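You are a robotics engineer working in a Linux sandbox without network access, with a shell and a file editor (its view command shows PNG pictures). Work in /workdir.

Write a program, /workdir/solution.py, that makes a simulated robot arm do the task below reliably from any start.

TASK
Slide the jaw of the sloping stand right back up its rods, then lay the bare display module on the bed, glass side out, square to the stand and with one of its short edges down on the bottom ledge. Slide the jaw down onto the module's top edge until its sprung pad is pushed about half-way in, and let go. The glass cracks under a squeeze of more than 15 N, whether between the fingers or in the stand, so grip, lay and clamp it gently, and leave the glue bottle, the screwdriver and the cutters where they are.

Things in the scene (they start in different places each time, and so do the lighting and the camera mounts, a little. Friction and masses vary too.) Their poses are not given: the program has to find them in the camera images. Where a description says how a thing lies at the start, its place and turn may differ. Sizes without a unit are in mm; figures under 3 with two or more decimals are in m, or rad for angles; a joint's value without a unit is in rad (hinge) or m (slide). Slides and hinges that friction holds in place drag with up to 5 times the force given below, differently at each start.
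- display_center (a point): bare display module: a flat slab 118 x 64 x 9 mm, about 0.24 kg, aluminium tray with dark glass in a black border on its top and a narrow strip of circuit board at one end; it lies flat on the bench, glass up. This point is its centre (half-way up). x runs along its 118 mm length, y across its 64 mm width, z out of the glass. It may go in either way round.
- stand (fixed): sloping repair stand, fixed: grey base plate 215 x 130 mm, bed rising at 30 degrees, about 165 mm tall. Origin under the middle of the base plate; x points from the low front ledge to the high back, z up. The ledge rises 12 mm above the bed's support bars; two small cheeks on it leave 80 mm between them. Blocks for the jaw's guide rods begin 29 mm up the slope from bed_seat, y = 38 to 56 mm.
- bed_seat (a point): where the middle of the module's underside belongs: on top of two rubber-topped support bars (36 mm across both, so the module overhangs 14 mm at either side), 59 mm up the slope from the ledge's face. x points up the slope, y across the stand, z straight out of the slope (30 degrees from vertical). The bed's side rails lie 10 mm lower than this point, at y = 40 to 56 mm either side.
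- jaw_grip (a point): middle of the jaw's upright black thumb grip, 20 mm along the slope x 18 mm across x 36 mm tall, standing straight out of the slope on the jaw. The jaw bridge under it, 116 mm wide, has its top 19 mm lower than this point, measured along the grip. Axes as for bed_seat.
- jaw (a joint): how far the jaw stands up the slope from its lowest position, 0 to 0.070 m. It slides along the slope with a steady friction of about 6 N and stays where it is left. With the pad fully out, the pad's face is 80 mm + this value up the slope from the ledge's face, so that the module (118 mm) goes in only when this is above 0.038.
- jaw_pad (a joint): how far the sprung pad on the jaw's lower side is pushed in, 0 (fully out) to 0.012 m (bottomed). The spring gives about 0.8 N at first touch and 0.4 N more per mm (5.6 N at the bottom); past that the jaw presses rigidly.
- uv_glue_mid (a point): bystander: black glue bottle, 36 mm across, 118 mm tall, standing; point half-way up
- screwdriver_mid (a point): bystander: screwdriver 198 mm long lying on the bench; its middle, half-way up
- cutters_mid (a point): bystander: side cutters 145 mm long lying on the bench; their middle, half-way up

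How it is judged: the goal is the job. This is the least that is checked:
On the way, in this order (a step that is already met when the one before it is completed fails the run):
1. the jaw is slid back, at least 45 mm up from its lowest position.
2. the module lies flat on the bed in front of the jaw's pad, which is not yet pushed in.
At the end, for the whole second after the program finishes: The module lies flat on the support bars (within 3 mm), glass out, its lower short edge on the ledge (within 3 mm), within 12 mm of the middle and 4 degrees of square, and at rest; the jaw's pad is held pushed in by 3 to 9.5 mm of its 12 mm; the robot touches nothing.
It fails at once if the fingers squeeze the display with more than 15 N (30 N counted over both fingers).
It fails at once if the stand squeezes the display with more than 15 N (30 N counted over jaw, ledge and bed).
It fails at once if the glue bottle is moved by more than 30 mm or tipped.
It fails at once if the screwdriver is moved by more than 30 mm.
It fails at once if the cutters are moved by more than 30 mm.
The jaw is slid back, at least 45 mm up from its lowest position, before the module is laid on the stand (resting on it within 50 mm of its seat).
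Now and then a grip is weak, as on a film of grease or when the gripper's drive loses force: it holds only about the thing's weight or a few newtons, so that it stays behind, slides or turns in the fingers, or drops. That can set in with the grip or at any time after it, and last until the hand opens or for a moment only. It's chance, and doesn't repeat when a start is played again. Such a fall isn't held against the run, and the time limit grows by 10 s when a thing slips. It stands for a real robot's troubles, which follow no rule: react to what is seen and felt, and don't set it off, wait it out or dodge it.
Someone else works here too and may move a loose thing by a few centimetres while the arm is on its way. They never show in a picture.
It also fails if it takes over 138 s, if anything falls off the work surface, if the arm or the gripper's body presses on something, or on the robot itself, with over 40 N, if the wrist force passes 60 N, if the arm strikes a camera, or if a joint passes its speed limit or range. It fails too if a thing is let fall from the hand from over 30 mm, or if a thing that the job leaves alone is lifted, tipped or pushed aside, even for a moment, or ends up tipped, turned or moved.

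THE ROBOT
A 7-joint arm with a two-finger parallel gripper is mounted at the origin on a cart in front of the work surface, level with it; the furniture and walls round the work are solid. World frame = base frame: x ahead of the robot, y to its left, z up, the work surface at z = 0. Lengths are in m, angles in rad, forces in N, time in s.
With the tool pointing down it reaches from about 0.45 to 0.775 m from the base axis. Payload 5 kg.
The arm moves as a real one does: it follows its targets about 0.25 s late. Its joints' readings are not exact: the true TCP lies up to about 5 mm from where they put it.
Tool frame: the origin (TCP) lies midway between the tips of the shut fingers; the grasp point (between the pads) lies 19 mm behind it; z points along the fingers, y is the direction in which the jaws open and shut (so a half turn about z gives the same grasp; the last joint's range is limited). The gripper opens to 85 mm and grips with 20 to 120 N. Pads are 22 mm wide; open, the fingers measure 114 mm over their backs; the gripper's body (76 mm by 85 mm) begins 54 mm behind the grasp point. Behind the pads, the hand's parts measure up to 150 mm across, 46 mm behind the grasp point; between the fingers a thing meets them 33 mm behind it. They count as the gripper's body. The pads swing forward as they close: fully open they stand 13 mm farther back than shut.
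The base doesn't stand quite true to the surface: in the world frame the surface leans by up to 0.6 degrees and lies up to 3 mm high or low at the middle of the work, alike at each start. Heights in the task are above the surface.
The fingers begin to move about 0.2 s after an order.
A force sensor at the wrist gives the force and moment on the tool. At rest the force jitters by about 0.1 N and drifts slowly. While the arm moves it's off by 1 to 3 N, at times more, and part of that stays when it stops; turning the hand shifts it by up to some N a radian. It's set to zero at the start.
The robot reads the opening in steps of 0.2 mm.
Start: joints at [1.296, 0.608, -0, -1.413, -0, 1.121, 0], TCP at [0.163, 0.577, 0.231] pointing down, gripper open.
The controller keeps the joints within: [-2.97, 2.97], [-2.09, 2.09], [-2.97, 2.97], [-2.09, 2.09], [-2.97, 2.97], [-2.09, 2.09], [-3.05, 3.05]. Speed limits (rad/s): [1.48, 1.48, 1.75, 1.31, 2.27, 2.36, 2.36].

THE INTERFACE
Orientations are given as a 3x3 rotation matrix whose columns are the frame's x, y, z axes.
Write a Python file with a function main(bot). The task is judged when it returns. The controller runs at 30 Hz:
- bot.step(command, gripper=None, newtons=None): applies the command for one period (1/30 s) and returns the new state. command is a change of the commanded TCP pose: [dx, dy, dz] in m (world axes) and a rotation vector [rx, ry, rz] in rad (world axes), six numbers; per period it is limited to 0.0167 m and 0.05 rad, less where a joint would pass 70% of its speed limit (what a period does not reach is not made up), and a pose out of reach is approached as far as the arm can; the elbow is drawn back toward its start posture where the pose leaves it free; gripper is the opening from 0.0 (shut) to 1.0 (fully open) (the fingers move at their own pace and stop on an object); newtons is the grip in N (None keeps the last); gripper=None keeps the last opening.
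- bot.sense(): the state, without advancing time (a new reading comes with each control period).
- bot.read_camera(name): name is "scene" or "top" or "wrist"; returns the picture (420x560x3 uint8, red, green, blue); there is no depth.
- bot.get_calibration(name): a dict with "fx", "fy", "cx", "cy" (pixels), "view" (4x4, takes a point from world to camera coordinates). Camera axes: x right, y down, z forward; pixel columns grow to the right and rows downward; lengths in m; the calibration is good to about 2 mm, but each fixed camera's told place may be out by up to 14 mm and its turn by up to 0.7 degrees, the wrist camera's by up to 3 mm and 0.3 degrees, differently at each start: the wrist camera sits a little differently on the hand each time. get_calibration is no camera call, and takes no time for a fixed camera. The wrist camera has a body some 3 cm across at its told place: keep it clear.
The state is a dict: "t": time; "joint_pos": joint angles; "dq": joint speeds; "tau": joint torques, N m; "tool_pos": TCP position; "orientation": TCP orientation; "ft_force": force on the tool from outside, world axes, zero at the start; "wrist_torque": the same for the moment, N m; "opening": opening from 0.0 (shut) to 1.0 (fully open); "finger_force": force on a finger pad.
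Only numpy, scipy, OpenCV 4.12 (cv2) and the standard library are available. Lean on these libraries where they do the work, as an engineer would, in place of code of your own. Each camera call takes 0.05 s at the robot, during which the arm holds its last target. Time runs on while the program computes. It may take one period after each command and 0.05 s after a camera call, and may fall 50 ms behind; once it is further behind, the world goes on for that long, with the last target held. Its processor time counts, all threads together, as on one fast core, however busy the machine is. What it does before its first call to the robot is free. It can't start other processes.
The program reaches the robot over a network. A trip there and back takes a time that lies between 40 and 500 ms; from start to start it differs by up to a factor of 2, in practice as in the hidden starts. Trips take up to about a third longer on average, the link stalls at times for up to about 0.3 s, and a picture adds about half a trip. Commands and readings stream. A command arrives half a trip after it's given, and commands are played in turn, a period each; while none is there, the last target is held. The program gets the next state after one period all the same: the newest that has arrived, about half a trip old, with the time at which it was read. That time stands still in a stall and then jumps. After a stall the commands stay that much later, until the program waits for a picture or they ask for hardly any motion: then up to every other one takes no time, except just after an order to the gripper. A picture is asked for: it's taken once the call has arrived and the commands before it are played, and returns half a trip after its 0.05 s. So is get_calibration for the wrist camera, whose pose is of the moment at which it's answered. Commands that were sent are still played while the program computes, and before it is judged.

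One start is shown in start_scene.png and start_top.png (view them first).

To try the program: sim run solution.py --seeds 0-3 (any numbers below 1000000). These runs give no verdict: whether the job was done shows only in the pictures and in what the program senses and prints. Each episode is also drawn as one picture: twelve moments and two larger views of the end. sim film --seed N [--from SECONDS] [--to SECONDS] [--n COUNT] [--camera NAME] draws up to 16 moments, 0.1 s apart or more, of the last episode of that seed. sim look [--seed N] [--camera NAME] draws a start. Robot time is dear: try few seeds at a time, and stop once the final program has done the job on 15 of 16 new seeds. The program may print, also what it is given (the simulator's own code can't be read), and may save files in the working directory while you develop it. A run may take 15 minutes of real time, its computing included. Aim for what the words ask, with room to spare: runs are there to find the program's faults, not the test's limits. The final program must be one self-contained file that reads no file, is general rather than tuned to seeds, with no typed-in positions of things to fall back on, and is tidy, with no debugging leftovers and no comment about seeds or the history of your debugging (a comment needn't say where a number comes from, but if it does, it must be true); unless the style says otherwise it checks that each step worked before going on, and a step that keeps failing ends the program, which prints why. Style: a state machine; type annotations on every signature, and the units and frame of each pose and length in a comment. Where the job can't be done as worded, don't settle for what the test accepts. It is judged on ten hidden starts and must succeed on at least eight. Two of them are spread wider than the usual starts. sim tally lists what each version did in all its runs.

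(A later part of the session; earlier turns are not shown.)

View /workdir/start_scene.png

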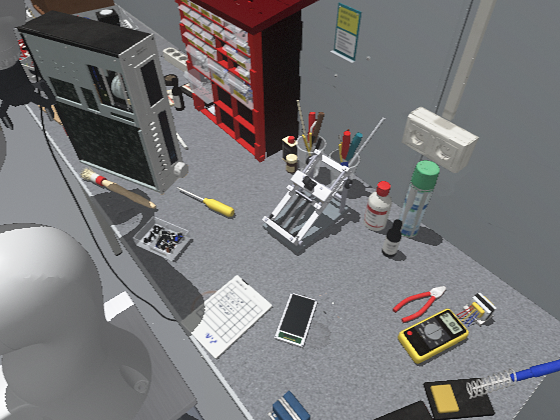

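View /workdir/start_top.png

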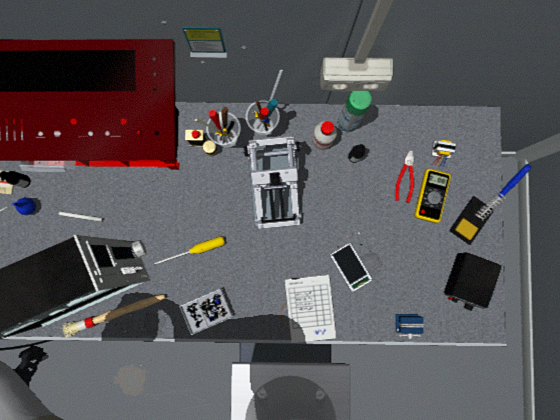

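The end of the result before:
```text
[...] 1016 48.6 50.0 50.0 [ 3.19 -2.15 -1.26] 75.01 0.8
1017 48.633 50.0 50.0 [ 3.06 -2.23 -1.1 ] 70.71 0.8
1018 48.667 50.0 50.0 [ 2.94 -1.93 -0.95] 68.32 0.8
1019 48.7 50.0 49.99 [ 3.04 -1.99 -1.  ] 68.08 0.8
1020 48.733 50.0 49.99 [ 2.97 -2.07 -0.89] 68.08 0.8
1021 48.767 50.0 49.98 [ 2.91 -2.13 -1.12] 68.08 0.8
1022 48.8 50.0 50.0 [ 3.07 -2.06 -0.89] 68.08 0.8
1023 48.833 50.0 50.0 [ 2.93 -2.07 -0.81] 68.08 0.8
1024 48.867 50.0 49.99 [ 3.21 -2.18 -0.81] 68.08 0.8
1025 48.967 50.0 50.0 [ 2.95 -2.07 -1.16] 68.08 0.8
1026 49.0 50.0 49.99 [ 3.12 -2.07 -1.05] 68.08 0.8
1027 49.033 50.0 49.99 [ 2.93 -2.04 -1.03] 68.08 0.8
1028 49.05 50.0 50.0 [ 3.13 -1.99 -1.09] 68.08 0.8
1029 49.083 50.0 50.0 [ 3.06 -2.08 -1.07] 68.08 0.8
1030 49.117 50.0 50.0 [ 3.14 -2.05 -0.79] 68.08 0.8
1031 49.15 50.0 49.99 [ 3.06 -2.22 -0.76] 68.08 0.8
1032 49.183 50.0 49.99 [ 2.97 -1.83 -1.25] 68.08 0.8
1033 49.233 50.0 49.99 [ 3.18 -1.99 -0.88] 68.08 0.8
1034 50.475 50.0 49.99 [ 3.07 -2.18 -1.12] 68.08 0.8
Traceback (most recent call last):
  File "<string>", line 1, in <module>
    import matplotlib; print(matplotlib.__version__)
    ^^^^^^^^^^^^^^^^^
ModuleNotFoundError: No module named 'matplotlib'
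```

```bash
cd /workdir; (cat dev/lib.py; cat <<'E'
def main(bot):
    a=A(bot)
    def pic():a.pic();a.save('p2')
    def guard(d,v,dist,thr,tag):
        a.tag=tag;a.wait(.8);f0=np.mean([x['ft_force'] for x in a.log[-5:]],0)
        for i in range(int(dist/v*30)):
            a.step(np.r_[d*v/30,0,0,0])
            if (f0-a.s['ft_force'])@d>thr:break
        a.wait(1);a.tag='';a.save('p2')
    B=Rot.from_euler('ZY',[-14.88,-30],degrees=True).as_matrix();o=np.array([0.5077,0.1195,0.0411])
    b=lambda u,v,w:o+B@np.array([u,v,w])*1e-3
    a.move([.14,.50,.52],v=.25);a.move([.5,.1,.48],tool(0),v=.3)
    a.step(g=0,n=40)
    a.move(b(104,1,90),tool(-14.88,15),w=.4);pic()
    a.move(b(104,1,43),v=.05);pic()
    guard(B[:,0],.012,.046,45,'push');pic()
    guard(B[:,0],.002,.016,12,'stop');pic()
    a.move(a.p-B[:,0]*.01,v=.03);a.step(g=1);a.move(b(110,0,110),v=.1);a.move(b(70,0,100));pic()
    c=np.array([.4936,-.0972,0]);R=tool(22.7,-15);x=tool(22.7)[:,0]
    a.move([.5,-.08,.2],w=.4);a.step(g=76/85,n=20);a.move(c+[0,0,.06],R,w=.4);pic()
    a.move(c-x*.0035+R[:,2]*.0062+[0,0,.014],v=.05)
    guard(np.array([0,0,-1.]),.003,.025,2,'touch');pic()
    f=[x for x in a.log if x['tag']=='touch'];f0=f[10]['ft_force'][2]
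    z=min(x['tool_pos'][2] for x in f if x['ft_force'][2]-f0<.7);print('z',z)
    a.move([a.p[0],a.p[1],z+.0045],v=.02)
    a.tag='grip';a.step(g=67/85);a.wait(.8)
    w=67
    while w>55 and a.s['finger_force']<6:
        w-=.2;a.step(g=w/85);a.wait(.2)
    a.wait(1);pic();a.tag='lift'
    a.move(a.p+[0,0,.02],v=.03);pic();a.tag=''
    a.move([.5,-.08,.16],v=.15);a.move(b(60,0,70),tool(-14.88,15),w=.4,v=.15);pic()
    a.move(b(62,0,12),v=.05);pic()
    guard(-B[:,2],.002,.025,2,'bed');pic()
    guard(-B[:,0],.002,.015,4,'ledge');pic()
    a.step(g=72/85);a.wait(1);a.move(a.p+B[:,2]*.09,v=.05);pic()
E
) > dev/p2.py; sim run dev/p2.py --seeds 0
python3 -c "
from dev.g import *
l,p=pickle.load(open('data/p2.pkl','rb'))
im=[x[0][...,::-1] for x in p];im+=[im[0]*0]*16
cv2.imwrite('pics/t.png',np.vstack([np.hstack(im[i:i+4]) for i in range(0,16,4)]))"
```

View /workdir/pics/t.png

```text
seed 0: ran (95.89 s, 0.05 s of it while the program computed)
  peaks (forces smoothed over 0.04 s; joint_speed as a share of its limit): {'wrist_N': 45.55, 'joint_speed': 0.31}
  printed:
    0 9.3 err [ 0.0021 -0.0026 -0.0032] [-0.0001  0.0016  0.0017] q [ 0.41  0.5  -0.19 -1.82 -0.07  0.6   0.57] F [ 3.7 -5.5  1.5]
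    1 12.7 err [-0.0002 -0.0307 -0.0131] [-0.001   0.0032 -0.0004] q [ 0.35  0.6  -0.14 -1.78 -0.09  0.54  0.57] F [ 3.7 -5.3  1.2]
    2 20.3 err [-1.3185  0.062  -0.6489] [-0.0267  0.2029  0.0015] q [ 0.27  0.62 -0.09 -1.66 -0.11  0.64  0.54] F [-13.2  -3.    3.2]
    3 32.0 err [-1.3282  0.0365 -0.5642] [-0.0281  0.2075 -0.0017] q [ 0.25  0.63 -0.08 -1.61 -0.11  0.67  0.53] F [-15.8  -3.8   7.2]
    4 36.1 err [ 0.0086 -0.0134  0.0036] [0.0005 0.0012 0.0006] q [ 0.39  0.46 -0.11 -1.91 -0.16  0.56  0.68] F [ 3.7 -5.8  1.5]
    5 42.8 err [ 0.0145 -0.0075 -0.0014] [ 0.0003 -0.0002  0.0005] q [-0.11  0.81 -0.01 -1.61 -0.14  0.96 -0.42] F [ 2.9 -2.2 -1.5]
    6 52.8 err [ 0.1239 -0.158   1.0045] [-0.0224  0.0308 -0.0179] q [-0.07  0.93 -0.07 -1.6  -0.1   0.84 -0.44] F [-3.   0.9 43.8]
    z -0.00392116737128053
    7 61.5 err [0.0386 0.0534 0.2102] [0.0024 0.0087 0.0057] q [-0.07  0.92 -0.07 -1.61 -0.09  0.85 -0.45] F [ 2.5 -0.9  8.7]
    8 64.5 err [-0.025   0.0033 -0.0477] [-0.      0.0033  0.0018] q [-0.07  0.88 -0.07 -1.62 -0.1   0.88 -0.45] F [ 3.2 -2.7 -3.3]
    9 71.0 err [-0.0909 -0.017  -0.0756] [-0.0027  0.0148 -0.0007] q [ 0.46  0.53 -0.21 -1.91 -0.07  0.49  0.61] F [ 3.8 -5.2 -0.8]
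    10 74.8 err [-0.0874 -0.0235 -0.0733] [-0.0033  0.0145  0.0001] q [ 0.38  0.66 -0.16 -1.84 -0.09  0.41  0.6 ] F [ 3.5 -5.3 -0.4]
    11 83.9 err [-0.3682  0.0496  0.2931] [-0.0142  0.0563  0.0103] q [ 0.36  0.69 -0.14 -1.83 -0.11  0.4   0.62] F [-13.4  -4.6  30.4]
    12 88.6 err [ 0.9037 -0.2575  0.9513] [ 0.0012 -0.1129 -0.0085] q [ 0.36  0.69 -0.14 -1.83 -0.11  0.4   0.62] F [ -1.6 -10.9  35.4]
    13 94.1 err [ 0.0064 -0.0111  0.0041] [-0.0001  0.0012  0.002 ] q [ 0.42  0.47 -0.15 -1.93 -0.14  0.52  0.68] F [ 3.6 -5.7  0.9]
seed 0 drawn, picture: /workdir/pics/film_4_0.png
1 run
```

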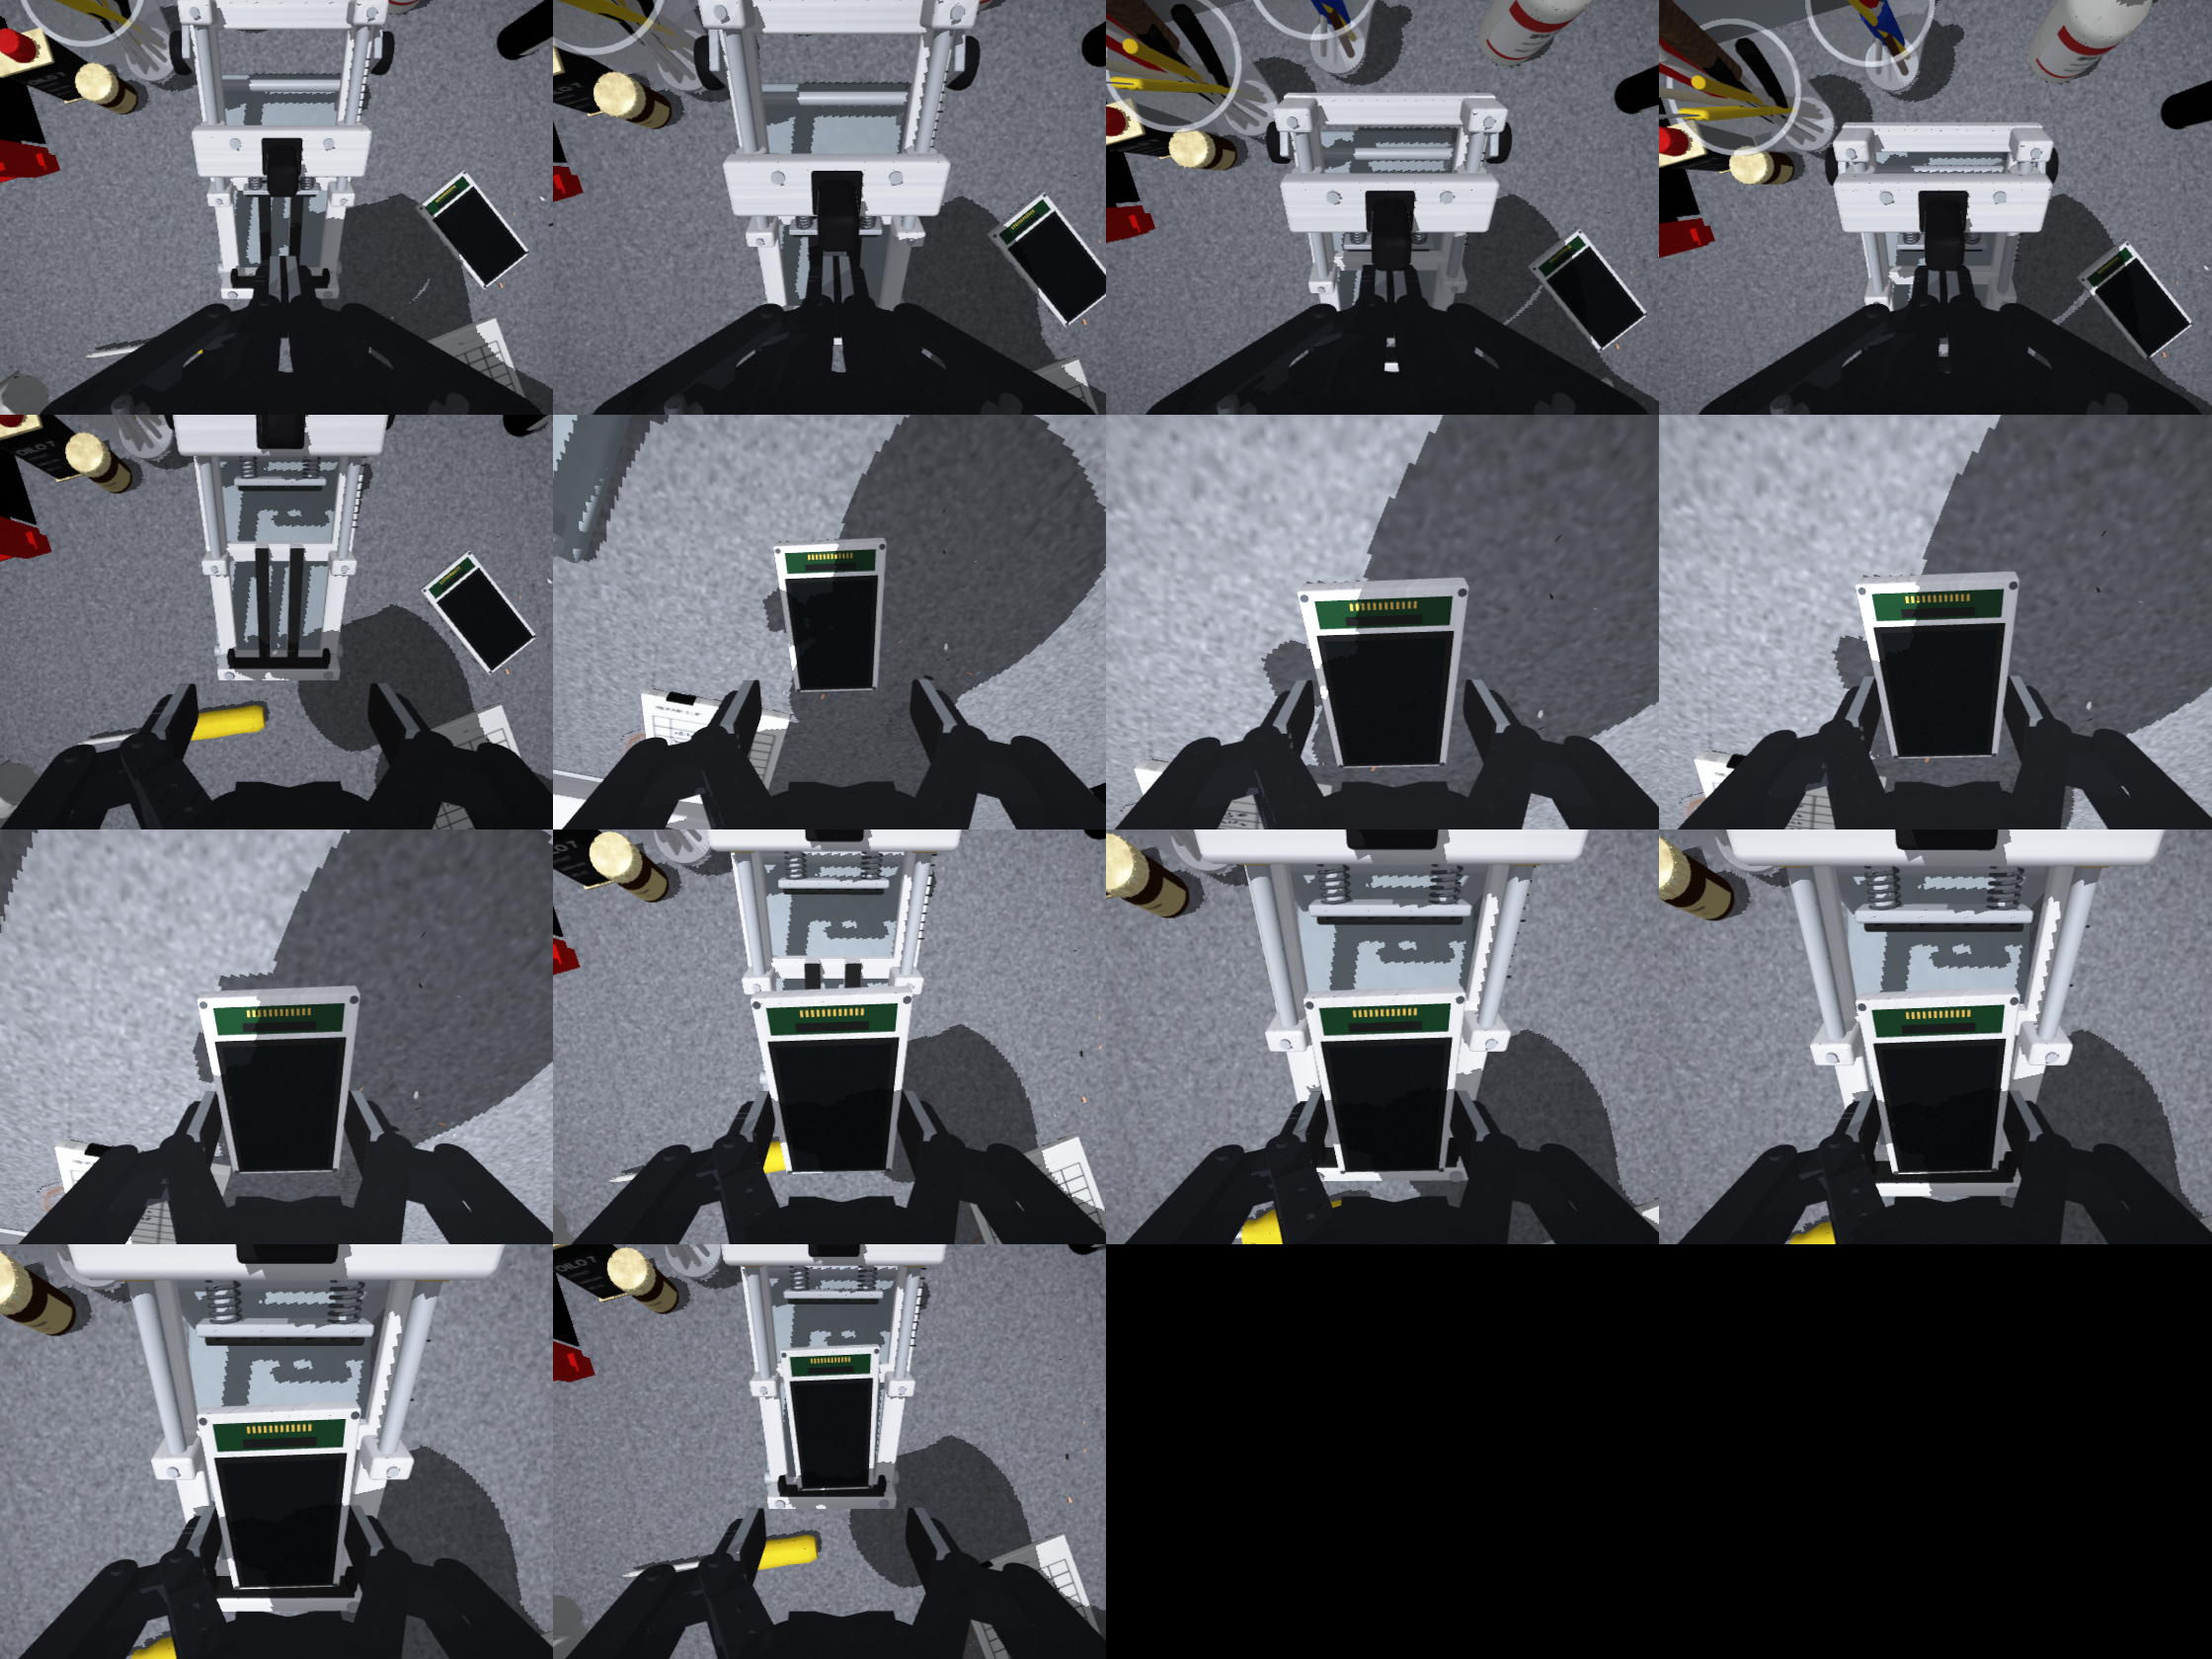

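```bash
cd /workdir; python3 -c "
from dev.g import *
l,p=pickle.load(open('data/p2.pkl','rb'))
B=Rot.from_euler('ZY',[-14.88,-30],degrees=True).as_matrix();o=np.array([0.5077,0.1195,0.0411])
for tag,st in [('push',5),('stop',14),('touch',3),('grip',3),('lift',4),('bed',4),('ledge',3)]:
  f=[x for x in l if x['tag']==tag];f0=np.mean([x['ft_force'] for x in f[15:24]],0);print(tag)
  if tag=='touch':f=f[-75:]
  if tag=='bed':f=f[-110:]
  M,oo=(B,o) if tag in('push','stop','bed','ledge') else (np.eye(3),0)
  for s in f[::st]:print(round(s['t'],2),((s['cp']-oo)@M*1e3).round(2)[[0,2]],((s['tool_pos']-oo)@M*1e3).round(2)[[0,2]],((s['ft_force']-f0)@M).round(1),round(s['g']*85,2),round(s['opening']*85,2),round(s['finger_force'],2))
"
```

```text
push
12.77 [104.  43.] [104.01  43.  ] [ 0.1 -0.1  0. ] 0 0.0 0.0
12.88 [104.  43.] [104.01  42.99] [0.1 0.1 0.1] 0 0.0 0.0
13.12 [104.  43.] [103.98  42.99] [ 0.1 -0.  -0.1] 0 0.0 0.0
13.32 [104.  43.] [103.99  42.99] [ 0.2 -0.1 -0.2] 0 0.0 0.0
13.46 [104.  43.] [104.    42.99] [-0.1  0.  -0.1] 0 0.0 0.0
13.63 [104.8  43. ] [104.    42.99] [0.1 0.1 0.2] 0 0.0 0.0
13.8 [106.8  43. ] [104.  43.] [-0.1 -0.1  0.1] 0 0.0 0.0
13.96 [108.8  43. ] [103.99  42.99] [-0.1 -0.   0.5] 0 0.0 0.0
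14.13 [110.8  43. ] [104.01  43.  ] [-0.1  0.1  0. ] 0 0.0 0.0
14.31 [112.8  43. ] [104.79  42.99] [-0.2 -0.1  0.3] 0 0.0 0.0
14.47 [114.8  43. ] [106.37  42.99] [ 0.  -0.3  0.1] 0 0.0 0.0
14.62 [116.8  43. ] [107.97  42.99] [-0.1 -0.4 -0. ] 0 0.0 0.0
14.78 [118.8  43. ] [109.83  42.99] [ 0.  -0.1 -0. ] 0 0.0 0.0
14.97 [120.8  43. ] [112.11  42.98] [-0.2 -0.3  0.3] 0 0.0 0.0
15.14 [122.8  43. ] [114.01  42.99] [-0.7 -0.2  0.3] 0 0.0 0.0
15.28 [124.8  43. ] [115.3  43. ] [-5.2  0.6 -0.4] 0 0.0 2.48
15.4 [126.8  43. ] [115.68  42.99] [-14.2   1.6   0.3] 0 0.0 6.68
15.63 [128.8  43. ] [118.18  42.99] [-13.5   1.5   1.2] 0 0.0 6.8
15.78 [130.8  43. ] [119.87  42.99] [-14.    1.5   1.8] 0 0.0 6.87
15.94 [132.8  43. ] [121.85  42.99] [-14.    1.5   2.6] 0 0.0 6.96
16.12 [134.8  43. ] [124.07  43.01] [-13.9   0.9   3.2] 0 0.0 7.05
16.31 [136.8  43. ] [126.27  43.01] [-13.9   0.1   4.3] 0 0.0 7.14
16.4 [138.8  43. ] [127.37  43.02] [-14.3   0.    4.6] 0 0.0 7.18
16.62 [140.8  43. ] [130.06  43.03] [-14.1   0.3   5.2] 0 0.0 7.3
16.77 [142.8  43. ] [131.76  43.03] [-14.2  -0.2   5.6] 0 0.0 7.37
16.96 [144.8  43. ] [134.07  43.05] [-14.   -0.7   6.3] 0 0.0 7.46
17.14 [146.8  43. ] [136.25  43.04] [-13.7  -0.1   7.4] 0 0.0 7.55
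17.3 [148.8  43. ] [138.18  43.05] [-14.1  -0.9   7.6] 0 0.0 7.63
17.48 [149.6  43. ] [140.28  43.05] [-14.1  -1.    8.1] 0 0.0 7.71
17.62 [149.6  43. ] [142.07  43.07] [-14.4  -1.1   8.4] 0 0.0 7.79
17.78 [149.6  43. ] [143.97  43.07] [-14.1  -1.2   9.6] 0 0.0 7.87
17.97 [149.6  43. ] [146.17  43.09] [-13.7  -1.5  10.2] 0 0.0 7.95
18.13 [149.6  43. ] [147.52  43.07] [-13.6  -1.9  10.5] 0 0.0 7.96
18.29 [149.6  43. ] [147.96  43.09] [-13.7  -2.2  10.3] 0 0.0 7.97
stop
20.34 [149.6  43. ] [148.2   43.09] [ 0.2 -0.1  0. ] 0 0.0 7.94
20.74 [149.6  43. ] [148.19  43.09] [-0.2 -0.  -0.1] 0 0.0 7.94
21.23 [149.93  43.  ] [148.19  43.09] [ 0.1  0.2 -0.1] 0 0.0 7.94
21.73 [150.87  43.  ] [148.25  43.08] [0.1 0.1 0.1] 0 0.0 7.95
22.15 [151.8  43. ] [148.91  43.09] [-0.5  0.1  0.5] 0 0.0 8.01
22.61 [152.73  43.  ] [149.75  43.09] [-0.4 -0.1  1. ] 0 0.0 8.04
23.14 [153.67  43.  ] [150.92  43.1 ] [-0.2 -0.1  1. ] 0 0.0 8.09
23.58 [154.6  43. ] [151.81  43.11] [-0.1 -0.2  1.2] 0 0.0 8.13
24.06 [155.53  43.  ] [152.71  43.11] [-0.5 -0.6  1.3] 0 0.0 8.17
24.5 [156.47  43.  ] [153.56  43.12] [-0.2 -0.9  1.8] 0 0.0 8.2
24.93 [157.4  43. ] [154.44  43.11] [-0.5 -0.5  2.4] 0 0.0 8.24
25.43 [158.33  43.  ] [155.45  43.12] [-0.2 -0.6  2.6] 0 0.0 8.28
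25.78 [159.27  43.  ] [156.23  43.13] [-0.  -0.6  3. ] 0 0.0 8.31
26.38 [160.2  43. ] [157.32  43.12] [-0.6 -1.4  3.1] 0 0.0 8.35
26.85 [161.13  43.  ] [158.31  43.13] [-0.6 -1.4  3.5] 0 0.0 8.39
27.23 [162.07  43.  ] [159.13  43.13] [-0.5 -1.   3.3] 0 0.0 8.42
27.74 [163.  43.] [160.03  43.14] [-0.4 -1.3  3.6] 0 0.0 8.46
28.27 [163.93  43.  ] [161.18  43.14] [-0.6 -1.4  4.1] 0 0.0 8.5
28.72 [164.87  43.  ] [162.11  43.14] [-0.  -1.1  4.3] 0 0.0 8.54
29.19 [165.6  43. ] [162.9   43.15] [-0.3 -1.7  4.7] 0 0.0 8.57
29.62 [165.6  43. ] [163.77  43.17] [-0.5 -1.4  4.5] 0 0.0 8.6
touch
48.45 [488.89  -1.89] [488.88   0.07] [-0.1  0.1  0.3] 76.0 75.96 0.0
48.55 [488.89  -2.19] [488.89  -0.23] [-0.3 -0.1  0.5] 76.0 75.96 0.0
48.58 [488.89  -2.49] [488.88  -0.34] [-0.1  0.2  0.6] 76.0 75.96 0.0
48.68 [488.89  -2.79] [488.89  -0.67] [-0.1  0.3  0.2] 76.0 75.96 0.0
48.78 [488.89  -3.09] [488.88  -0.99] [-0.1  0.4  0.2] 76.0 75.96 0.0
48.88 [488.89  -3.39] [488.89  -1.3 ] [-0.1  0.2  0.3] 76.0 75.96 0.0
49.05 [488.89  -3.69] [488.9  -1.8] [0.  0.3 0.2] 76.0 75.96 0.0
49.13 [488.89  -3.99] [488.89  -2.05] [-0.3  0.2  0.9] 76.0 75.96 0.0
49.25 [488.89  -4.29] [488.89  -2.39] [-0.4  0.2  0.5] 76.0 75.96 0.0
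49.35 [488.89  -4.59] [488.88  -2.69] [-0.3  0.5  0.4] 76.0 75.96 0.0
49.42 [488.89  -4.89] [488.9   -2.86] [-0.   0.2  0.7] 76.0 75.96 0.0
49.52 [488.89  -5.19] [488.88  -3.16] [-0.3  0.1  0.3] 76.0 75.96 0.0
49.65 [488.89  -5.49] [488.91  -3.45] [-0.2  0.4  0.1] 76.0 75.96 0.0
49.73 [488.89  -5.79] [488.89  -3.65] [-0.1  0.1  0.3] 76.0 75.96 0.0
49.83 [488.89  -6.09] [488.89  -3.92] [-0.1  0.1  1.2] 76.0 75.96 0.26
49.93 [488.89  -6.29] [488.9   -4.23] [-0.5  0.2  4.8] 76.0 75.96 2.22
50.03 [488.89  -6.29] [488.96  -4.42] [-1.   0.6  9.2] 76.0 75.96 4.41
50.09 [488.89  -6.29] [488.97  -4.54] [-1.1  1.  11.8] 76.0 75.96 5.85
50.19 [488.89  -6.29] [488.99  -4.73] [-2.2  1.3 18.2] 76.0 75.96 8.9
50.28 [488.89  -6.29] [489.   -4.9] [-2.8  1.9 25. ] 76.0 75.96 12.35
50.45 [488.89  -6.29] [489.03  -5.15] [-4.4  3.  36.8] 76.0 75.96 18.34
50.53 [488.89  -6.29] [489.04  -5.22] [-5.3  3.4 40.1] 76.0 75.96 20.09
50.62 [488.89  -6.29] [489.05  -5.24] [-5.5  3.6 42.2] 76.0 75.96 21.11
50.73 [488.89  -6.29] [489.02  -5.28] [-6.2  3.5 44.1] 76.0 75.96 21.95
50.73 [488.89  -6.29] [489.02  -5.28] [-6.2  3.5 44.1] 76.0 75.96 21.95
grip
53.33 [488.89   0.58] [489.02  -5.29] [-6.3  3.3 44.8] 67.0 75.96 22.42
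53.42 [488.89   0.58] [488.99  -5.21] [-5.6  3.4 39.1] 67.0 75.96 19.68
53.56 [488.89   0.58] [488.98  -4.77] [-3.   1.3 18. ] 67.0 75.96 9.16
53.67 [488.89   0.58] [488.9   -3.98] [-0.6  0.2  0.8] 67.0 75.96 0.51
53.77 [488.89   0.58] [488.9   -2.67] [-0.7  0.1 -0.2] 67.0 75.96 0.0
53.91 [488.89   0.58] [488.91  -0.94] [0.  0.1 0.1] 67.0 75.96 0.0
54.02 [488.89   0.58] [488.91  -0.15] [-0.1 -0.   0. ] 67.0 75.96 0.0
54.12 [488.89   0.58] [488.89   0.22] [ 0.2 -0.3  0.2] 67.0 69.27 0.0
54.18 [488.89   0.58] [488.9    0.36] [-0.2  0.   0.2] 67.0 67.12 0.0
54.28 [488.89   0.58] [488.89   0.46] [0.  0.1 0.3] 66.8 66.89 0.0
54.4 [488.89   0.58] [488.9    0.54] [-0.1  0.2  0.2] 66.8 66.89 0.0
54.51 [488.89   0.58] [488.89   0.56] [0.1 0.1 0.3] 66.6 66.89 0.0
54.61 [488.89   0.58] [488.9    0.57] [-0.1  0.3  0.1] 66.6 66.89 0.0
54.71 [488.89   0.58] [488.89   0.57] [-0.3  0.4  0. ] 66.4 66.89 0.0
54.81 [488.89   0.58] [488.88   0.57] [-0.1  0.2  0.2] 66.4 66.89 0.0
54.91 [488.89   0.58] [488.88   0.56] [-0.1  0.4 -0.1] 66.4 66.89 0.0
54.99 [488.89   0.58] [488.89   0.58] [-0.2  0.3  0.1] 66.2 66.89 0.0
55.09 [488.89   0.58] [488.89   0.57] [-0.3  0.1  0.2] 66.2 66.89 0.0
55.2 [488.89   0.58] [488.89   0.58] [-0.1  0.3  0.2] 66.0 66.65 0.0
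55.3 [488.89   0.58] [488.9    0.57] [-0.3 -0.   0.2] 66.0 66.65 0.0
55.4 [488.89   0.58] [488.88   0.58] [-0.3  0.3  0.2] 65.8 66.41 0.0
55.47 [488.89   0.58] [488.89   0.57] [-0.2  0.5  0.2] 65.8 66.41 0.0
55.56 [488.89   0.58] [488.9    0.58] [-0.1  0.2 -0. ] 65.8 66.41 0.0
55.7 [488.89   0.58] [488.9    0.57] [-0.1  0.4  0.2] 65.6 66.17 0.0
55.81 [488.89   0.58] [488.89   0.57] [-0.2  0.3 -0. ] 65.6 66.17 0.0
55.91 [488.89   0.58] [488.88   0.57] [-0.1  0.3  0.2] 65.4 65.93 0.0
56.01 [488.89   0.58] [488.9    0.57] [-0.1  0.1  0.1] 65.4 65.93 0.0
56.11 [488.89   0.58] [488.89   0.57] [-0.2  0.4 -0.1] 65.2 65.69 0.0
56.21 [488.89   0.58] [488.89   0.57] [-0.   0.2  0.1] 65.2 65.69 0.0
56.3 [488.89   0.58] [488.88   0.58] [-0.3  0.1 -0.2] 65.2 65.69 0.0
56.4 [488.89   0.58] [488.89   0.57] [-0.3  0.2  0. ] 65.0 65.69 0.0
56.51 [488.89   0.58] [488.89   0.58] [-0.1  0.1  0.2] 65.0 65.69 0.0
56.61 [488.89   0.58] [488.9    0.58] [-0.1  0.3  0. ] 64.8 65.45 0.0
56.7 [488.89   0.58] [488.9    0.58] [-0.3  0.3  0.2] 64.8 65.45 0.0
56.81 [488.89   0.58] [488.9    0.57] [-0.3  0.2  0.1] 64.6 65.21 0.01
56.91 [488.89   0.58] [488.89   0.58] [0.1 0.2 0.3] 64.6 65.21 0.01
57.01 [488.89   0.58] [488.88   0.57] [-0.3  0.6  0.4] 64.6 64.97 0.14
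57.11 [488.89   0.58] [488.89   0.58] [-0.1  0.5  0.3] 64.4 64.97 0.18
57.21 [488.89   0.58] [488.89   0.59] [-0.3  0.6  0.7] 64.4 64.97 0.19
57.27 [488.89   0.58] [488.87   0.58] [-0.4  0.8  0.7] 64.2 64.74 0.25
57.33 [488.89   0.58] [488.89   0.58] [-0.3  0.7  0.5] 64.2 64.74 0.25
57.42 [488.89   0.58] [488.89   0.58] [-0.5  0.7  0.5] 64.0 64.74 0.25
57.61 [488.89   0.58] [488.89   0.58] [-0.2  0.7  0.5] 64.0 64.5 0.27
57.69 [488.89   0.58] [488.89   0.58] [-0.4  0.7  0.8] 64.0 64.5 0.27
57.77 [488.89   0.58] [488.89   0.6 ] [-0.4  0.9  1.8] 63.8 64.5 1.01
57.84 [488.89   0.58] [488.88   0.6 ] [-0.3  0.9  1.4] 63.8 64.5 1.01
57.97 [488.89   0.58] [488.89   0.61] [-0.2  1.2  3. ] 63.6 64.26 2.33
58.07 [488.89   0.58] [488.9    0.63] [-0.4  1.5  2.7] 63.6 64.26 2.39
58.17 [488.89   0.58] [488.93   0.64] [-0.5  1.3  3.6] 63.4 64.26 3.18
58.3 [488.89   0.58] [488.9    0.65] [-0.6  1.2  4. ] 63.4 64.02 4.23
58.4 [488.89   0.58] [488.9    0.66] [-0.5  1.5  5.4] 63.4 64.02 5.23
58.5 [488.89   0.58] [488.89   0.68] [-0.6  1.4  5.5] 63.2 64.02 6.42
58.6 [488.89   0.58] [488.9    0.69] [-0.4  1.6  5.7] 63.2 64.02 6.42
58.68 [488.89   0.58] [488.92   0.73] [-0.7  1.6  7. ] 63.2 63.78 8.87
58.81 [488.89   0.58] [488.94   0.72] [-0.6  1.8  6.8] 63.2 63.78 8.9
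58.91 [488.89   0.58] [488.94   0.76] [-0.5  1.8  8.5] 63.2 63.54 11.52
58.98 [488.89   0.58] [488.94   0.75] [-0.8  2.   8.6] 63.2 63.54 11.57
59.08 [488.89   0.58] [488.94   0.76] [-0.8  1.9  8.6] 63.2 63.54 11.57
59.17 [488.89   0.58] [488.93   0.79] [-1.   2.3 10. ] 63.2 63.54 14.47
59.28 [488.89   0.58] [488.95   0.79] [-1.   2.  10.1] 63.2 63.54 14.47
59.38 [488.89   0.58] [488.95   0.79] [-0.9  2.2 10.1] 63.2 63.54 14.47
59.51 [488.89   0.58] [488.96   0.79] [-0.9  2.2 10. ] 63.2 63.54 14.47
59.6 [488.89   0.58] [488.96   0.8 ] [-1.   1.9 10.3] 63.2 63.54 14.47
59.7 [488.89   0.58] [488.96   0.79] [-0.8  2.   9.9] 63.2 63.54 14.47
59.81 [488.89   0.58] [488.97   0.8 ] [-0.9  1.9 10. ] 63.2 63.54 14.47
59.91 [488.89   0.58] [488.94   0.79] [-0.7  2.1 10.1] 63.2 63.54 14.47
59.98 [488.89   0.58] [488.95   0.79] [-0.7  2.3 10. ] 63.2 63.54 14.47
60.08 [488.89   0.58] [488.96   0.79] [-0.7  2.1  9.9] 63.2 63.54 14.47
60.15 [488.89   0.58] [488.94   0.78] [-0.8  2.2 10.1] 63.2 63.54 14.47
60.29 [488.89   0.58] [488.94   0.79] [-0.8  2.1 10.1] 63.2 63.54 14.47
lift
61.54 [488.89   0.64] [488.96   0.8 ] [-0.5  0.5  4. ] 63.2 63.54 14.47
61.66 [488.89   1.97] [488.95   0.79] [-0.4  0.5  3.8] 63.2 63.54 14.47
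61.83 [488.89   4.66] [488.94   0.79] [-0.2  0.6  3.6] 63.2 63.54 14.47
61.97 [488.89   8.18] [488.94   0.79] [-0.3  0.5  3.8] 63.2 63.54 14.47
62.05 [488.89  12.03] [488.94   0.79] [-0.2  0.4  3.9] 63.2 63.54 14.47
62.13 [488.89  15.68] [488.95   0.84] [-0.   0.1  0.5] 63.2 63.54 14.34
62.27 [488.89  18.62] [488.86   1.4 ] [ 0.3 -1.1 -8.1] 63.2 63.54 14.21
62.38 [488.89  20.34] [488.85   2.79] [ 0.3 -1.3 -7.9] 63.2 63.54 14.21
62.51 [488.89  20.58] [488.85   5.22] [ 0.3 -1.2 -8.2] 63.2 63.54 14.21
62.73 [488.89  20.58] [488.86  10.31] [ 0.3 -1.5 -8.6] 63.2 63.54 14.21
62.87 [488.89  20.58] [488.88  13.33] [ 0.3 -1.2 -8.2] 63.2 63.54 14.22
63.03 [488.89  20.58] [488.87  16.92] [-0.2 -1.5 -7.7] 63.2 63.54 14.22
63.14 [488.89  20.58] [488.88  18.64] [ 0.5 -1.4 -7.8] 63.2 63.54 14.22
64.47 [488.89  20.58] [488.87  20.53] [ 0.4 -1.6 -8.2] 63.2 63.54 14.22
bed
78.41 [62.   6.4] [61.9   7.74] [0.1 0.4 0.2] 63.2 63.54 14.23
78.53 [62.    6.13] [61.9   7.49] [-0.1  0.3  0. ] 63.2 63.54 14.23
78.67 [62.    5.87] [61.88  7.2 ] [-0.2  0.1  0. ] 63.2 63.54 14.23
78.72 [62.   5.6] [61.88  7.09] [-0.1  0.5  0.2] 63.2 63.54 14.23
78.88 [62.    5.33] [61.9   6.78] [-0.   0.3  0.1] 63.2 63.54 14.23
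78.88 [62.    5.07] [61.9   6.78] [-0.   0.3  0.1] 63.2 63.54 14.23
79.21 [62.   4.8] [61.88  6.09] [-0.   0.2  0.2] 63.2 63.54 14.23
79.33 [62.    4.53] [61.91  5.92] [0.1 0.1 0.2] 63.2 63.54 14.23
79.46 [62.    4.27] [61.87  5.8 ] [0.2 0.3 0.2] 63.2 63.54 14.23
79.58 [62.  4.] [61.89  5.55] [ 0.2 -0.   0.1] 63.2 63.54 14.23
79.68 [62.    3.73] [61.91  5.31] [0.3 0.1 0.1] 63.2 63.54 14.23
79.82 [62.    3.47] [61.88  4.98] [ 0.3 -0.1  0.1] 63.2 63.54 14.23
79.99 [62.   3.2] [61.91  4.61] [0.3 0.  0.3] 63.2 63.54 14.23
80.12 [62.    2.93] [61.89  4.36] [ 0.2  0.3 -0.2] 63.2 63.54 14.23
80.19 [62.    2.67] [61.88  4.2 ] [-0.   0.  -0.3] 63.2 63.54 14.23
80.4 [62.   2.4] [61.9   3.71] [ 0.3  0.1 -0.3] 63.2 63.54 14.23
80.52 [62.    2.13] [61.9   3.47] [ 0.3 -0.1  0.1] 63.2 63.54 14.23
80.65 [62.    1.87] [61.89  3.23] [-0.   0.5  0. ] 63.2 63.54 14.23
80.72 [62.   1.6] [61.89  3.09] [ 0.1  0.1 -0.1] 63.2 63.54 14.23
80.93 [62.    1.33] [61.89  2.63] [-0.2 -0.1  0.3] 63.2 63.54 14.24
81.03 [62.    1.13] [61.86  2.48] [ 0.1 -0.3  4.1] 63.2 63.54 14.55
81.21 [62.    1.13] [61.86  2.3 ] [ 0.2 -1.5 15. ] 63.2 63.54 15.38
81.31 [62.    1.13] [61.87  2.21] [ 0.4 -2.2 20.6] 63.2 63.54 15.83
81.43 [62.    1.13] [61.84  2.01] [ 0.1 -2.3 22. ] 63.2 63.54 16.11
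81.61 [62.    1.13] [61.8   1.76] [ 0.6 -2.9 31.3] 63.2 63.54 17.08
81.67 [62.    1.13] [61.8  1.7] [ 0.5 -2.9 32.6] 63.2 63.54 17.24
81.83 [62.    1.13] [61.83  1.59] [ 1.  -3.4 33.1] 63.2 63.54 17.5
81.97 [62.    1.13] [61.84  1.57] [ 1.  -3.4 34.6] 63.2 63.54 17.59
ledge
84.04 [62.    1.13] [61.84  1.57] [ 0.1 -0.1  0.1] 63.2 63.54 17.65
84.12 [62.    1.13] [61.84  1.56] [-0.1  0.   0.1] 63.2 63.54 17.65
84.22 [62.    1.13] [61.82  1.56] [ 0.  -0.   0.2] 63.2 63.54 17.65
84.32 [62.    1.13] [61.84  1.57] [ 0.2 -0.  -0.1] 63.2 63.54 17.65
84.42 [62.    1.13] [61.83  1.56] [ 0.1 -0.1  0.1] 63.2 63.54 17.65
84.55 [62.    1.13] [61.84  1.56] [-0.   0.3  0.1] 63.2 63.54 17.65
84.64 [62.    1.13] [61.84  1.56] [-0.   0.   0.1] 63.2 63.54 17.65
84.74 [62.    1.13] [61.83  1.57] [ 0.1 -0.   0.3] 63.2 63.54 17.65
84.78 [61.93  1.13] [61.85  1.57] [-0.1 -0.2  0.1] 63.2 63.54 17.65
84.88 [61.73  1.13] [61.83  1.56] [ 0.2 -0.1  0.1] 63.2 63.54 17.65
84.97 [61.53  1.13] [61.83  1.56] [0.3 0.1 0. ] 63.2 63.54 17.65
85.07 [61.33  1.13] [61.84  1.57] [-0.  -0.1  0.1] 63.2 63.54 17.65
85.2 [61.13  1.13] [61.84  1.57] [-0.  -0.   0.1] 63.2 63.54 17.65
85.3 [60.93  1.13] [61.85  1.57] [ 0.1 -0.1 -0. ] 63.2 63.54 17.65
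85.4 [60.73  1.13] [61.81  1.56] [ 0.5 -0.1  0.2] 63.2 63.54 17.67
85.54 [60.53  1.13] [61.75  1.57] [1.7 0.  0.6] 63.2 63.54 17.78
85.66 [60.33  1.13] [61.73  1.51] [ 3.2 -0.3 -3.3] 63.2 63.54 17.72
85.76 [60.2   1.13] [61.71  1.51] [ 4.6 -0.5 -2.8] 63.2 63.54 17.79
85.83 [60.2   1.13] [61.67  1.51] [ 5.6 -0.7 -2.9] 63.2 63.54 17.84
85.93 [60.2   1.13] [61.62  1.52] [ 7.3 -1.  -2.5] 63.2 63.54 17.92
86.03 [60.2   1.13] [61.57  1.51] [ 8.8 -1.4 -2.1] 63.2 63.54 18.0
86.08 [60.2   1.13] [61.56  1.5 ] [ 9.6 -1.5 -2.3] 63.2 63.54 18.04
86.12 [60.2   1.13] [61.55  1.5 ] [10.4 -1.7 -2.1] 63.2 63.54 18.08
86.14 [60.2   1.13] [61.55  1.5 ] [10.6 -1.8 -2.1] 63.2 63.54 18.09
86.38 [60.2   1.13] [61.48  1.5 ] [13.2 -2.1 -1.7] 63.2 63.54 18.21
86.51 [60.2   1.13] [61.47  1.5 ] [13.5 -2.4 -1.7] 63.2 63.54 18.23
86.65 [60.2   1.13] [61.48  1.5 ] [13.8 -2.4 -1.6] 63.2 63.54 18.24
```

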